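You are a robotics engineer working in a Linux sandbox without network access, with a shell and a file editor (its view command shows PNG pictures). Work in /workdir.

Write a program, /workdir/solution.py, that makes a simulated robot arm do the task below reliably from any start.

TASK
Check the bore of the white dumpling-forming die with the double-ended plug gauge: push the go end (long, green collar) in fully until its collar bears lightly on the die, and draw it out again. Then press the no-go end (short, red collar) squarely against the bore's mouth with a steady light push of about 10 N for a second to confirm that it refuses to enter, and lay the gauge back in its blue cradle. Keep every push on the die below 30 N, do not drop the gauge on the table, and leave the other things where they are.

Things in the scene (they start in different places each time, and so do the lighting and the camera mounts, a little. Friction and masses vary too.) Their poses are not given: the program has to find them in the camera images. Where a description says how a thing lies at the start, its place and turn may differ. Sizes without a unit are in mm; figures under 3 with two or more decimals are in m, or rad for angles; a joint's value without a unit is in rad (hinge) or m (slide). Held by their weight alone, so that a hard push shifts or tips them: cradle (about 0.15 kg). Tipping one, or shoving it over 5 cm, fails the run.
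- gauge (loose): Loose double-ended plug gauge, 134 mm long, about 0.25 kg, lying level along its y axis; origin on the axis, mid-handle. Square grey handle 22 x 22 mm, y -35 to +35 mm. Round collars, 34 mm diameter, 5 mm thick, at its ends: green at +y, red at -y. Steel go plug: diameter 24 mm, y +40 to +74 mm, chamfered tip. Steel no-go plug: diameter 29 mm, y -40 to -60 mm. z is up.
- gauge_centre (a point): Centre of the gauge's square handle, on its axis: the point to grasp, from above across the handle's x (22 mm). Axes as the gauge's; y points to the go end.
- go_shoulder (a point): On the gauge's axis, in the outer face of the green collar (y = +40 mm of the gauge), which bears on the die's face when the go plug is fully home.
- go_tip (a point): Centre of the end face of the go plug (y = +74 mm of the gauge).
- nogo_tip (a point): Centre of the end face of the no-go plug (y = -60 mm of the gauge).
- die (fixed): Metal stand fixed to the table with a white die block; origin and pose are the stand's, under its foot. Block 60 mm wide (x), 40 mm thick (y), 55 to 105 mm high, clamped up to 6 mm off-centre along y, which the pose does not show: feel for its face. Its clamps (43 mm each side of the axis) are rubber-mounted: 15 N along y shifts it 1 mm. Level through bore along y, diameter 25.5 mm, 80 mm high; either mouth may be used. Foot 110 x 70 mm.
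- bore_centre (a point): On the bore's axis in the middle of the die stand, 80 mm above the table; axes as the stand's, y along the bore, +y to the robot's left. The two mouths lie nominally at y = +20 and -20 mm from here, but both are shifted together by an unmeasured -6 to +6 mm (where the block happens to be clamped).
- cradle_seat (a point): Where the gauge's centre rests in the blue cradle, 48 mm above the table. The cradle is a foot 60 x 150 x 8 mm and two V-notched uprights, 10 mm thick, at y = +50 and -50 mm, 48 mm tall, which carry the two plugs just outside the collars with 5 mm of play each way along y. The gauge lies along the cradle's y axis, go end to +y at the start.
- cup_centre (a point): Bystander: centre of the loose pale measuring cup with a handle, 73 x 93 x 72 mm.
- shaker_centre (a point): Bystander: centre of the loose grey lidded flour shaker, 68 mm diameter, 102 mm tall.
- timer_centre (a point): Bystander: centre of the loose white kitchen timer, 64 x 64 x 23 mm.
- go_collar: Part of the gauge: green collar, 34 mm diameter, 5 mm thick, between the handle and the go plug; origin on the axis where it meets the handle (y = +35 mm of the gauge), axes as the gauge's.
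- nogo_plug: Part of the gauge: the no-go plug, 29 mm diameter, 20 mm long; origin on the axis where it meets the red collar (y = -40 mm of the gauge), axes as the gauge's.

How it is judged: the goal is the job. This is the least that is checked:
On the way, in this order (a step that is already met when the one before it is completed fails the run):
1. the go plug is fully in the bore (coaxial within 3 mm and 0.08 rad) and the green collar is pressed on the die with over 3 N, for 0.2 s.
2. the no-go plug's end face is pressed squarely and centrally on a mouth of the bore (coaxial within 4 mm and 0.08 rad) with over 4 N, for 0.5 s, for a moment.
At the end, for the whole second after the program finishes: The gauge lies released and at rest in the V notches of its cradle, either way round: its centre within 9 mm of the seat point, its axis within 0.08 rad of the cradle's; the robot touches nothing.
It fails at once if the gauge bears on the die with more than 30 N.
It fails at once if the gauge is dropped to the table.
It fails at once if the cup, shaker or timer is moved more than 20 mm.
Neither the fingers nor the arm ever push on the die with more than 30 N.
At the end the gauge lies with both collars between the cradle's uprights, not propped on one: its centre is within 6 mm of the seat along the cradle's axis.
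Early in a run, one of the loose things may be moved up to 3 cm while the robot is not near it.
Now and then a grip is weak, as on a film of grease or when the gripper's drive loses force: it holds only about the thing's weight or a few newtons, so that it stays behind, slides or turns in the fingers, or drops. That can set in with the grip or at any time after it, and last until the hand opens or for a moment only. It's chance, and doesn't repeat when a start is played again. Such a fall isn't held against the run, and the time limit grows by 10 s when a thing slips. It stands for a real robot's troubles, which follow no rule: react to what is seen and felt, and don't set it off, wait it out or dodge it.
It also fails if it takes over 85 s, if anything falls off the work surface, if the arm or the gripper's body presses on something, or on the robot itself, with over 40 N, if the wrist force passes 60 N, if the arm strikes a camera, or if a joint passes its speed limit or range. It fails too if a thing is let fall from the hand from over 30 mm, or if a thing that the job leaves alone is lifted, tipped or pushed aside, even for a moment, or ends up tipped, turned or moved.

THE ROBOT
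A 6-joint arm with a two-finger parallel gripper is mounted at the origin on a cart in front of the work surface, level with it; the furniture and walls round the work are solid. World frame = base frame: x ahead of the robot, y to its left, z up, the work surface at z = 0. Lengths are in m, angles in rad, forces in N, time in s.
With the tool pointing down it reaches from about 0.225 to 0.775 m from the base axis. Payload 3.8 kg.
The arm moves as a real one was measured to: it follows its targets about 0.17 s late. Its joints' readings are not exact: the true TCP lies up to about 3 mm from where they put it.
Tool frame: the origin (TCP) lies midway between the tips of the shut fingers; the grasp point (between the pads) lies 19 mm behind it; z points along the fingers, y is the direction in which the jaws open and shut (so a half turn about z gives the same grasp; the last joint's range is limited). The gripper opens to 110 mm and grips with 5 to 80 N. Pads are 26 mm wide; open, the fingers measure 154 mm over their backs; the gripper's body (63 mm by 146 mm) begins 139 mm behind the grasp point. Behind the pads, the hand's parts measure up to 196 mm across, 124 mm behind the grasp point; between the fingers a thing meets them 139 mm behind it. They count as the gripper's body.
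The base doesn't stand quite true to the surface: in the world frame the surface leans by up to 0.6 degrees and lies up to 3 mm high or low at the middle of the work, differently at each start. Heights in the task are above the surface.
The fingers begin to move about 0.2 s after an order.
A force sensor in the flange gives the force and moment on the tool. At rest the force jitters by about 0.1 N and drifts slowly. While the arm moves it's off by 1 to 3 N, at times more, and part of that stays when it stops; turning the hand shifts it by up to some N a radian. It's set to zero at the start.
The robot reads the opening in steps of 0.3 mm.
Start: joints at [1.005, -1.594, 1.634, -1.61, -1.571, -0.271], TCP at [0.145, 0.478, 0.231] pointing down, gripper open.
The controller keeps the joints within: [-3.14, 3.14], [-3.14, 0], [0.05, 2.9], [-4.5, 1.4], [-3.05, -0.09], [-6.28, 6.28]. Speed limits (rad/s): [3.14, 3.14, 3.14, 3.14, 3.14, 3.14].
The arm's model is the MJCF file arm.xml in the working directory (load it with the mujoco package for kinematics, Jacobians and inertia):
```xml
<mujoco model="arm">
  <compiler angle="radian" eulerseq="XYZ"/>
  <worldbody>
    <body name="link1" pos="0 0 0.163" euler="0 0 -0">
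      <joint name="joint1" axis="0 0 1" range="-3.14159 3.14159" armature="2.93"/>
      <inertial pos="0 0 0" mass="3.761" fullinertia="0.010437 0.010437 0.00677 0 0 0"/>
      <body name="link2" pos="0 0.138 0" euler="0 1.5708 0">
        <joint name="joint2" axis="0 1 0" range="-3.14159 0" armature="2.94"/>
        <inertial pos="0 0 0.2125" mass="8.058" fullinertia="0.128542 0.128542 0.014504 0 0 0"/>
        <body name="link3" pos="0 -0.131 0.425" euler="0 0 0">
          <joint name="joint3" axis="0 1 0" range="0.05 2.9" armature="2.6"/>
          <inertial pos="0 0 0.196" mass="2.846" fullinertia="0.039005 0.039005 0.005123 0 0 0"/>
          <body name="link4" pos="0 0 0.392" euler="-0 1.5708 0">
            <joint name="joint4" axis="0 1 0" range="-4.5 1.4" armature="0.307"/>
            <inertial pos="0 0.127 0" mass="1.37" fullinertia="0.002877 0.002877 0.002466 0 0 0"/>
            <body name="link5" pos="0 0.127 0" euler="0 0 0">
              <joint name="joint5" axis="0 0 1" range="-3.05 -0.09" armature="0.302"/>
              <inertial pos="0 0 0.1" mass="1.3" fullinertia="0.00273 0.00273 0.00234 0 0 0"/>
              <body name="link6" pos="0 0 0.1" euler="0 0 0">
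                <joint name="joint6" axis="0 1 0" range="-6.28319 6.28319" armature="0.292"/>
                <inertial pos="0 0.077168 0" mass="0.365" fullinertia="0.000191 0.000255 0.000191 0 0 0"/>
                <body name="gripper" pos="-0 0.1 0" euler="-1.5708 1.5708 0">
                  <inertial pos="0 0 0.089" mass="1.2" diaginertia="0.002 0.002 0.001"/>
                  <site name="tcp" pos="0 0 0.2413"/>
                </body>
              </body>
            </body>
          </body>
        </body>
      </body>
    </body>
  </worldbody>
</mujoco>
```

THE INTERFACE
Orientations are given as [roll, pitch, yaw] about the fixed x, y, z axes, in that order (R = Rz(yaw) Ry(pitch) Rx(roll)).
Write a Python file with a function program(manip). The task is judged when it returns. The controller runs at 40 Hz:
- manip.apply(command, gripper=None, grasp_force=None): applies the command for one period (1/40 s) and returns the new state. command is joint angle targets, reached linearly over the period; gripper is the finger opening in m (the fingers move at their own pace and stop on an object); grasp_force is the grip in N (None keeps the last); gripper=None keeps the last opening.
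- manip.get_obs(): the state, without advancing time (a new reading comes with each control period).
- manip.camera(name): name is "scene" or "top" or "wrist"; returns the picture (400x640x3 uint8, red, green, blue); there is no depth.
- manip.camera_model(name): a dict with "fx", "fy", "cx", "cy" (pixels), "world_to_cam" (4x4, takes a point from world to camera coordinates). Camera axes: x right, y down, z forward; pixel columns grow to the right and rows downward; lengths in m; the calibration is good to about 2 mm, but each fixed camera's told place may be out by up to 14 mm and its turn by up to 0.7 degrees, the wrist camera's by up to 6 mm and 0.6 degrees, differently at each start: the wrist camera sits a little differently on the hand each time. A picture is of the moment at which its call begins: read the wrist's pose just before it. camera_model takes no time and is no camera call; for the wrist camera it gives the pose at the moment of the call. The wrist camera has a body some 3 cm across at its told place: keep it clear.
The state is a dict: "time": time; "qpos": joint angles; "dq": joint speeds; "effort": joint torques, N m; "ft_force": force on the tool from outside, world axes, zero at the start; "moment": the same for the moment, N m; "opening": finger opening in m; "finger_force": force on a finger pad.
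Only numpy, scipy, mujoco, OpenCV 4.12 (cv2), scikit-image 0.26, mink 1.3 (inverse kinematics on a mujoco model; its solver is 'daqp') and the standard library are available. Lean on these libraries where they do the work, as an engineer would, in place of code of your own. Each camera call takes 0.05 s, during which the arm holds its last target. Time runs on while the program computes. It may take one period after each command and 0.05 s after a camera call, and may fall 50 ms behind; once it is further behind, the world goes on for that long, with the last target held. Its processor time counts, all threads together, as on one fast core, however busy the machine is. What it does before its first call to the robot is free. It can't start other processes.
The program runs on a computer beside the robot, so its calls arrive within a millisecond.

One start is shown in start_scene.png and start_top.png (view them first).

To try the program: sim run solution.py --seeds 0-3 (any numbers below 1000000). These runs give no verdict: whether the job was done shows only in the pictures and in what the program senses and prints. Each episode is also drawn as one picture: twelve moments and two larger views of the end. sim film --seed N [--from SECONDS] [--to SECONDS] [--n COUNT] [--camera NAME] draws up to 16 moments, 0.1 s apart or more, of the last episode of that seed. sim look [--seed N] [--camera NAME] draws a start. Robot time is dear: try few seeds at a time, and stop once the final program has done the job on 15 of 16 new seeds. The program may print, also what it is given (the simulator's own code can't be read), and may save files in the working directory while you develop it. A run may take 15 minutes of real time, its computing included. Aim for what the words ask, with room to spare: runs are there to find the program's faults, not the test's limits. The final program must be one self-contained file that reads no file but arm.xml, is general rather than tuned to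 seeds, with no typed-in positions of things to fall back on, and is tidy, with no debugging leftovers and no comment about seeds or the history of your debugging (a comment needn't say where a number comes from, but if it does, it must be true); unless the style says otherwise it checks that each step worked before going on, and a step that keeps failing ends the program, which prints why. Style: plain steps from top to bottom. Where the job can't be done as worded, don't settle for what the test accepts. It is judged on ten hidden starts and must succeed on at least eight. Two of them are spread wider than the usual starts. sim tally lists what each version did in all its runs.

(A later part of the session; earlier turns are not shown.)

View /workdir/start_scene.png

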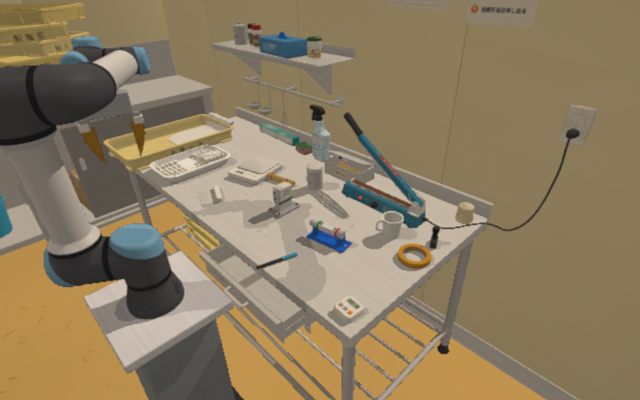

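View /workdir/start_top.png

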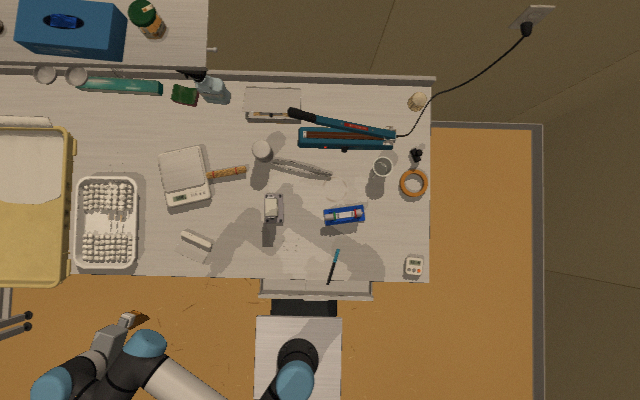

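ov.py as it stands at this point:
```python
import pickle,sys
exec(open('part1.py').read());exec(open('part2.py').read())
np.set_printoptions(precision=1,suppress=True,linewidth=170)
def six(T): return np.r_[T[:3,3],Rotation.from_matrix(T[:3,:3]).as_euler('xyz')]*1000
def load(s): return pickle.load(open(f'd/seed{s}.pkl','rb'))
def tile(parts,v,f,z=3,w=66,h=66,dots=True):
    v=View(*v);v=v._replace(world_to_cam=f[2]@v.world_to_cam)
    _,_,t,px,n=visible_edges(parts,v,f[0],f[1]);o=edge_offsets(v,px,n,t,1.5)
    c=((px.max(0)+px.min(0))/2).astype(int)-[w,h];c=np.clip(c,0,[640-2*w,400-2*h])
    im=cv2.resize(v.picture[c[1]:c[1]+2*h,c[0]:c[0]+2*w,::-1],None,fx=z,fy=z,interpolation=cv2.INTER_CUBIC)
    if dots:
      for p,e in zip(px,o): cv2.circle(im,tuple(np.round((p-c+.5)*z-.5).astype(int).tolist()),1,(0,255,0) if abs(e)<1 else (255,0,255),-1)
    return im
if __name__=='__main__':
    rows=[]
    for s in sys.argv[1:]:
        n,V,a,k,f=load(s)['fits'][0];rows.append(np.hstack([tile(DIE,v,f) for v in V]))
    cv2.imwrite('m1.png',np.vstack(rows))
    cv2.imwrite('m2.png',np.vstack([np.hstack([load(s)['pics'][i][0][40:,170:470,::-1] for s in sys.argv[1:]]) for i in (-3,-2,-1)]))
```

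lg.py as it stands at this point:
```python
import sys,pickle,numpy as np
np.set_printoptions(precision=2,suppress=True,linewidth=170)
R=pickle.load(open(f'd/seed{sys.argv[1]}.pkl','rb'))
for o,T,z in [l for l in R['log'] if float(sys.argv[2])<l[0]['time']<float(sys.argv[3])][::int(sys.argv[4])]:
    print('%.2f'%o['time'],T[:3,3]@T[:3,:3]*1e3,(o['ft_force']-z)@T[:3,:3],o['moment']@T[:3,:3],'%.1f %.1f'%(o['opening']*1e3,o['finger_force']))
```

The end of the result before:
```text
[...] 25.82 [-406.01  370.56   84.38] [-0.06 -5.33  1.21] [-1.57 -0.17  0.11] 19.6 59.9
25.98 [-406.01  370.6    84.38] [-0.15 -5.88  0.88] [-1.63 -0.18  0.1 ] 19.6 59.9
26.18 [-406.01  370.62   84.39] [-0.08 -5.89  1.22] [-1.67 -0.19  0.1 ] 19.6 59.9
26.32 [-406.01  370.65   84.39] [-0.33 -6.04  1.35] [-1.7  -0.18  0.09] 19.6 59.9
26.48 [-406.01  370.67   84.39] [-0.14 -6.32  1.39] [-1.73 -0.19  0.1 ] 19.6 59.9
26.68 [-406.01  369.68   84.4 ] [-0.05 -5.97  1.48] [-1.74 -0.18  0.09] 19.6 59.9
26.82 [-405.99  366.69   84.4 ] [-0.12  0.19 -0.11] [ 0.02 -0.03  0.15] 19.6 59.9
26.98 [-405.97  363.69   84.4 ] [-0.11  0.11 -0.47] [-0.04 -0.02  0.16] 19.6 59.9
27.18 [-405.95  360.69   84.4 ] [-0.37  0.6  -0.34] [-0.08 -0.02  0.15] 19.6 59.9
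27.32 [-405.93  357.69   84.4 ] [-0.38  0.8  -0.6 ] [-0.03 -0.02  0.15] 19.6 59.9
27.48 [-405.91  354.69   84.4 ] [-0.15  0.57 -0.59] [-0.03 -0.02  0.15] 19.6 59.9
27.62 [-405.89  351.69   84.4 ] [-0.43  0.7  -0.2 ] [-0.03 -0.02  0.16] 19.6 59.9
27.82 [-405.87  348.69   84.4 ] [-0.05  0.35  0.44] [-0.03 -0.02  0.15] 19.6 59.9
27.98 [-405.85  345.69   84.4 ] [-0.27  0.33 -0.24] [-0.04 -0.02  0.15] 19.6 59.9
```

```bash
cd /workdir; sed -i "s/^exec(open('part1.py').*/exec(open('solution.py').read())/" ov.py; cat > t.py <<'E'
from ov import *
rows=[]
for s in (1,2):
    t=[]
    for n,V,a,k,f in load(s)['fits']:
        if n=='GAUGE' and len(V)==2:
            print(s,six(a[0]),six(f[0]),f[3])
            if f[3]<.7 and len(t)<4:
                for v in V:
                    t.append(tile(GAUGE,v,f,4,50,95))
                    v=View(*v);print('  ',spot_collars(v,.048).ravel(),project(v,transform(f[0],[[0,.0375,0],[0,-.0375,0]])).ravel())
    rows.append(np.hstack(t))
cv2.imwrite('m1.png',np.vstack(rows))
E
python t.py; python lg.py 2 23.5 25.5 4;python lg.py 2 31 34 3; python lg.py 2 39.5 42 3; python lg.py 3 35 41 8
```

View /workdir/m1.png

```text
1 [548.9 192.6  51.8  67.9   0.  -89.4] [548.1 193.1  47.4   5.   -0.6 -74.1] 0.9317073170731708
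1 [ 551.9  193.7   42.8 -182.     0.  -137.1] [ 550.3  192.    43.8  -83.1    5.  -100. ] 0.6019417475728155
   [392.   98.  385.5 174. ] [390.1 101.1 385.  173.2]
   [259.6  96.  253.5 172. ] [255.7  99.3 254.3 171.7]
1 [547.4 191.4  62.  308.4   0.  -26.9] [547.5 191.3  59.2 232.4   3.9 -40.9] 0.4217391304347826
   [396.1 101.  387.3 176.7] [395.2 102.2 387.  176. ]
   [246.   98.5 255.5 174.5] [248.3 100.4 254.9 174.6]
1 [ 552.3  193.5   42.7 -166.9    0.  -143.8] [ 551.5  191.9   46.1  -33.2    1.7 -127. ] 0.6238095238095238
1 [553.  192.2  53.   80.3   0.  -84.1] [552.6 192.2  47.7   0.3  -0.4 -73.8] 0.9521531100478469
2 [ 529.  -181.9   45.4    3.5    0.  -351.5] [ 529.3 -181.6   43.6    8.5    0.  -355.1] 0.8995215311004785
2 [ 467.4  104.6   76.1   84.2    0.  -202. ] [ 467.7  104.8   73.3   57.5    0.3 -205.9] 0.5242718446601942
   [404.   90.1 396.8 173.5] [403.3  91.1 396.6 171.9]
   [249.5  86.3 254.1 169.8] [251.   87.8 254.5 168.8]
2 [ 467.5  104.3   76.2   86.5    0.  -195.9] [ 467.7  104.5   73.4   59.     0.5 -202.8] 0.5145631067961165
   [404.   91.2 396.7 174.5] [403.2  92.5 396.2 173.1]
   [249.5  87.7 254.  170.9] [251.   89.2 254.3 170. ]
2 [ 530.2 -180.5   46.3   -1.4    0.  -339.6] [ 530.4 -180.2   43.8    5.4   -0.  -336.3] 0.909952606635071
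23.52 [435.56 201.67  73.92] [-0.46 -0.49  0.62] [-0.04  0.02  0.01] 19.6 30.5
23.62 [435.56 201.92  73.92] [-0.25 -0.12  0.36] [-0.04  0.02  0.02] 19.6 30.5
23.77 [435.56 202.17  73.92] [-0.18 -0.04  0.64] [-0.04  0.01  0.02] 19.6 30.5
23.88 [435.56 202.42  73.92] [-0.32 -0.46  0.78] [-0.05  0.03  0.02] 19.6 30.5
23.98 [435.55 202.67  73.92] [-0.45 -0.87  0.81] [-0.24  0.04  0.01] 19.6 30.5
24.07 [435.55 202.92  73.92] [-0.42 -1.8   1.21] [-0.56  0.11  0.  ] 19.6 30.5
24.18 [435.55 203.09  73.92] [-0.25 -2.49  1.41] [-0.84  0.17  0.  ] 19.6 30.5
24.32 [435.55 203.22  73.92] [-0.53 -2.51  1.48] [-0.86  0.1  -0.01] 19.6 30.5
24.43 [435.55 203.31  73.93] [-0.46 -2.62  1.64] [-0.82  0.09 -0.  ] 19.6 30.5
24.52 [435.55 203.41  73.93] [-0.32 -2.8   1.4 ] [-0.86  0.07 -0.01] 19.6 30.5
24.62 [435.55 203.51  73.94] [-0.06 -2.79  1.75] [-0.9   0.08 -0.02] 19.6 30.5
24.73 [435.55 203.6   73.94] [-0.17 -2.59  1.42] [-0.82  0.05 -0.01] 19.6 30.5
24.88 [435.55 203.7   73.95] [-0.03 -2.75  1.79] [-0.82  0.07 -0.01] 19.6 30.5
24.98 [435.55 203.79  73.96] [-0.   -2.81  1.66] [-0.83  0.04 -0.02] 19.6 30.5
25.07 [435.54 203.88  73.96] [-0.04 -2.92  1.37] [-0.86  0.05 -0.01] 19.6 30.5
25.18 [435.54 203.99  73.96] [-0.15 -2.93  1.04] [-0.89  0.05 -0.01] 19.6 30.5
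25.27 [435.54 204.08  73.97] [-0.09 -2.81  1.46] [-0.83  0.04 -0.  ] 19.6 30.5
25.43 [435.54 204.08  73.97] [-0.14 -2.98  1.2 ] [-0.86  0.03 -0.01] 19.6 30.5
31.02 [436.35 205.06 112.46] [-0.39 -0.21  3.54] [-0.13  0.02  0.  ] 49.9 0.0
31.10 [436.35 204.21  97.79] [-0.06 -0.08  3.28] [-0.15  0.02  0.  ] 49.9 0.0
31.18 [436.35 203.4   83.76] [-0.27 -0.19  2.96] [-0.16  0.    0.  ] 49.9 0.0
31.25 [436.36 202.74  72.19] [ 0.43 -0.23  2.53] [-0.16 -0.   -0.  ] 49.9 0.0
31.32 [436.36 202.3   64.59] [ 1.12 -0.59  2.38] [-0.17 -0.   -0.  ] 49.9 0.0
31.40 [436.36 202.15  61.94] [-0.17  0.84  1.92] [-0.18  0.   -0.  ] 49.9 0.0
31.48 [436.36 202.15  61.94] [-0.17  0.85  1.57] [-0.17  0.01 -0.01] 49.9 0.0
31.55 [436.36 202.15  61.94] [-0.39  0.43  1.2 ] [-0.17 -0.01 -0.  ] 49.9 0.0
31.62 [436.36 202.15  61.94] [0.11 0.52 2.29] [-0.16  0.   -0.  ] 49.9 0.0
31.70 [436.36 202.15  61.94] [-0.17  0.77  2.96] [-0.16 -0.   -0.01] 49.9 0.0
31.77 [436.36 202.15  61.94] [0.05 0.7  2.53] [-0.16  0.01 -0.  ] 49.9 0.0
31.85 [436.36 202.15  61.94] [0.01 1.01 2.66] [-0.17 -0.   -0.01] 40.9 0.0
31.93 [436.36 202.15  61.94] [-0.22  1.33  3.92] [-0.11  0.1   0.01] 20.9 15.0
32.00 [436.36 202.15  61.94] [-0.6   0.39  3.32] [-0.2   0.04  0.02] 20.9 15.0
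32.08 [436.36 202.15  61.94] [-0.46  0.69  3.17] [-0.2   0.05  0.02] 20.9 15.0
32.15 [436.36 202.15  61.94] [-0.48  0.62  3.05] [-0.21  0.06 -0.01] 20.9 15.0
32.23 [436.36 202.15  61.94] [-0.5   0.51  3.3 ] [-0.2   0.06 -0.01] 20.9 15.0
32.30 [436.36 202.15  61.94] [-0.46  0.55  3.1 ] [-0.2   0.05 -0.01] 20.9 15.0
32.38 [436.36 202.15  61.94] [-0.59  0.73  3.04] [-0.2   0.05 -0.01] 20.9 15.0
32.45 [436.36 202.15  61.94] [-0.43  0.77  3.33] [-0.21  0.05 -0.01] 20.9 15.0
32.52 [436.36 202.15  61.94] [-0.47  0.81  3.39] [-0.21  0.05 -0.01] 20.9 15.0
32.70 [436.4  201.81  62.64] [-0.71  0.71  3.18] [-0.2   0.05 -0.01] 20.9 15.0
32.77 [436.58 200.18  65.85] [0.02 0.62 2.69] [-0.13 -0.07 -0.02] 20.9 15.0
32.85 [436.82 197.93  70.1 ] [-0.14  1.44  1.28] [-0.01 -0.11 -0.03] 20.9 15.0
32.92 [437.01 196.17  73.24] [0.46 0.61 1.24] [ 0.03 -0.16 -0.03] 20.9 15.0
33.00 [437.06 195.78  73.91] [0.67 1.16 1.23] [ 0.08 -0.18 -0.04] 20.9 15.0
33.08 [437.06 195.78  73.91] [0.57 0.89 1.4 ] [ 0.09 -0.19 -0.05] 20.9 15.0
33.15 [437.06 195.78  73.91] [0.31 0.72 1.19] [ 0.13 -0.21 -0.03] 20.9 15.0
33.23 [437.06 195.78  73.91] [0.18 0.73 0.58] [ 0.14 -0.2  -0.03] 20.9 15.0
33.30 [437.06 195.78  73.91] [0.49 0.8  0.93] [ 0.13 -0.2  -0.03] 20.9 15.0
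33.38 [437.06 195.78  73.91] [0.15 0.73 0.92] [ 0.14 -0.19 -0.03] 20.9 15.0
33.45 [437.06 195.78  73.91] [0.52 0.84 0.78] [ 0.15 -0.2  -0.04] 20.9 15.0
33.52 [437.06 195.78  73.91] [0.1  0.82 0.9 ] [ 0.14 -0.2  -0.03] 20.9 15.0
33.60 [437.06 196.13  73.91] [-0.13  0.19  0.09] [ 0.14 -0.19 -0.04] 20.9 15.0
33.73 [437.06 196.83  73.91] [-0.21 -1.85  0.26] [-0.34 -0.14 -0.02] 20.9 15.0
33.80 [437.06 196.83  73.91] [-0.01 -1.86  1.05] [-0.43 -0.09 -0.01] 20.9 15.0
33.88 [437.06 196.83  73.91] [-0.32 -1.95  1.01] [-0.47 -0.08 -0.01] 20.9 15.0
33.95 [437.06 196.83  73.91] [-0.18 -2.35  1.06] [-0.48 -0.09 -0.01] 20.9 15.0
39.52 [437.02 201.78  83.67] [-0.51 -0.1   2.23] [-0.16  0.    0.01] 49.9 0.0
39.60 [437.02 201.1   72.11] [-1.31 -0.65  1.78] [-0.18  0.01 -0.  ] 49.9 0.0
39.67 [437.03 200.65  64.51] [ 0.53 -0.97  0.18] [-0.18  0.01  0.  ] 49.9 0.0
39.75 [437.03 200.49  61.86] [-0.23 -0.2   0.96] [-0.18 -0.    0.  ] 49.9 0.0
39.83 [437.03 200.49  61.86] [-0.7   0.07  0.61] [-0.18  0.   -0.01] 49.9 0.0
39.90 [437.03 200.49  61.86] [-0.61 -0.16  0.92] [-0.18 -0.01 -0.01] 49.9 0.0
39.98 [437.03 200.49  61.86] [-0.48 -0.39  1.44] [-0.17  0.01  0.  ] 49.9 0.0
40.05 [437.03 200.49  61.86] [-0.95 -0.85  1.86] [-0.16 -0.    0.  ] 49.9 0.0
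40.12 [437.03 200.49  61.86] [-0.57 -0.56  1.66] [-0.16  0.01  0.01] 49.9 0.0
40.20 [437.03 200.49  61.86] [-0.61 -0.94  1.81] [-0.17  0.    0.01] 40.9 0.0
40.27 [437.03 200.49  61.86] [-0.75 -0.61  2.19] [-0.12  0.07  0.01] 20.9 15.0
40.35 [437.03 200.49  61.86] [-0.44 -1.11  1.74] [-0.19  0.    0.01] 20.9 15.0
40.42 [437.03 200.49  61.86] [-0.24 -0.94  1.72] [-0.2   0.01  0.01] 20.9 15.0
40.50 [437.03 200.49  61.86] [-0.41 -0.81  1.59] [-0.2   0.01  0.  ] 18.7 60.0
40.58 [437.03 200.49  61.86] [-0.43 -0.85  1.72] [-0.19  0.02  0.01] 18.7 60.0
40.65 [437.03 200.49  61.86] [-0.47 -0.97  1.62] [-0.2   0.03  0.01] 18.7 60.0
40.73 [437.03 200.49  61.86] [-0.61 -0.85  1.52] [-0.2   0.02  0.01] 18.7 60.0
40.80 [437.03 200.49  61.86] [-0.45 -0.62  1.55] [-0.2   0.02  0.01] 18.7 60.0
40.88 [437.03 200.49  61.86] [-0.48 -0.88  1.7 ] [-0.2   0.02  0.  ] 18.7 60.0
41.05 [437.03 200.26  62.46] [-0.57 -0.72  1.51] [-0.2   0.02  0.01] 18.7 60.0
41.12 [437.02 199.14  65.3 ] [-0.05 -0.55  1.04] [-0.14 -0.09 -0.  ] 18.7 60.0
41.20 [437.03 197.48  69.27] [-0.2  -0.36 -0.11] [-0.03 -0.11 -0.02] 18.7 60.0
41.27 [437.04 196.    72.62] [-0.02 -0.62 -1.05] [-0.18 -0.03 -0.01] 18.7 60.0
41.35 [437.04 195.41  73.92] [ 0.27 -0.09 -1.83] [-0.1  -0.11 -0.03] 18.7 60.0
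41.42 [437.04 195.41  73.92] [ 0.42 -0.4  -2.53] [-0.05 -0.2  -0.04] 18.7 60.0
41.50 [437.04 195.41  73.92] [ 0.57  0.1  -2.52] [-0.03 -0.25 -0.05] 18.7 60.0
41.58 [437.04 195.41  73.92] [ 1.15 -0.08 -2.58] [-0.02 -0.26 -0.06] 18.7 60.0
41.65 [437.04 195.41  73.92] [ 0.62 -0.02 -2.74] [-0.02 -0.28 -0.07] 18.7 60.0
41.73 [437.04 195.41  73.92] [ 0.76 -0.07 -2.5 ] [-0.02 -0.29 -0.06] 18.7 60.0
41.80 [437.04 195.41  73.92] [ 0.63  0.07 -2.87] [-0.01 -0.28 -0.06] 18.7 60.0
41.88 [437.04 195.41  73.92] [ 0.93  0.12 -2.47] [-0.01 -0.28 -0.07] 18.7 60.0
41.95 [437.04 195.41  73.92] [ 0.43  0.07 -2.58] [-0.01 -0.27 -0.07] 18.7 60.0
35.01 [582.35  63.29  72.05] [ 0.3   0.3  -0.76] [0.01 0.03 0.  ] 19.6 59.9
35.26 [582.36  62.89  72.05] [ 0.19  0.24 -0.45] [ 0.01  0.04 -0.  ] 19.6 59.9
35.46 [582.36  62.49  72.05] [-0.    0.37 -0.52] [ 0.    0.03 -0.  ] 19.6 59.9
35.66 [582.36  62.09  72.05] [ 0.32 -0.11 -0.2 ] [ 0.01  0.03 -0.  ] 19.6 59.9
35.91 [582.36  61.69  72.05] [ 0.51  0.34 -0.17] [0.01 0.04 0.01] 19.6 59.9
36.11 [582.37  61.29  72.05] [ 0.6   0.1  -0.49] [ 0.01  0.04 -0.01] 19.6 59.9
36.36 [582.37  60.89  72.05] [-0.12  1.69  0.  ] [ 0.5   0.08 -0.02] 19.6 59.9
36.56 [582.37  60.58  72.05] [0.1  3.05 0.47] [ 0.92  0.12 -0.03] 19.6 59.9
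36.76 [582.37  60.38  72.05] [-0.22  3.99  0.66] [ 1.25  0.14 -0.04] 19.6 59.9
37.01 [582.38  60.2   72.05] [-0.18  4.82  0.87] [ 1.52  0.15 -0.05] 19.6 59.9
37.21 [582.38  60.04  72.05] [-0.13  5.64  0.81] [ 1.72  0.15 -0.05] 19.6 59.9
37.46 [582.38  59.91  72.05] [-0.15  6.21  1.34] [ 1.94  0.16 -0.05] 19.6 59.9
37.66 [582.38  59.8   72.05] [-0.05  6.51  1.17] [ 2.07  0.16 -0.06] 19.6 59.9
37.86 [582.38  59.7   72.05] [-0.17  6.86  1.03] [ 2.22  0.16 -0.05] 19.6 59.9
38.11 [582.38  59.61  72.05] [-0.18  7.41  1.12] [ 2.35  0.16 -0.06] 19.6 59.9
38.31 [582.38  59.53  72.06] [-0.23  7.96  1.22] [ 2.45  0.17 -0.06] 19.6 59.9
38.56 [582.38  59.47  72.06] [-0.    7.84  1.12] [ 2.55  0.17 -0.06] 19.6 59.9
38.76 [582.38  59.41  72.07] [0.03 8.1  1.26] [ 2.62  0.16 -0.06] 19.6 59.9
38.96 [582.38  59.36  72.07] [-0.29  8.9   1.21] [ 2.7   0.17 -0.07] 19.6 59.9
39.21 [582.38  59.31  72.08] [0.06 8.82 1.45] [ 2.76  0.16 -0.06] 19.6 59.9
39.41 [582.38  59.28  72.08] [0.04 9.31 1.17] [ 2.81  0.15 -0.06] 19.6 59.9
39.66 [582.38  59.25  72.09] [-0.07  9.19  1.22] [ 2.86  0.15 -0.07] 19.6 59.9
39.86 [582.38  59.22  72.1 ] [-0.02  9.09  1.42] [ 2.89  0.14 -0.07] 19.6 59.9
40.06 [582.38  59.2   72.11] [-0.12  9.43  1.18] [ 2.93  0.14 -0.06] 19.6 59.9
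40.31 [582.38  59.18  72.11] [-0.13  9.1   1.15] [ 2.96  0.13 -0.06] 19.6 59.9
40.56 [582.37  61.16  72.12] [-0.28  8.14  1.2 ] [ 2.67  0.15 -0.06] 19.6 59.9
40.76 [582.34  65.16  72.12] [-0.67 -0.15  0.08] [-0.02  0.04 -0.01] 19.6 59.9
```

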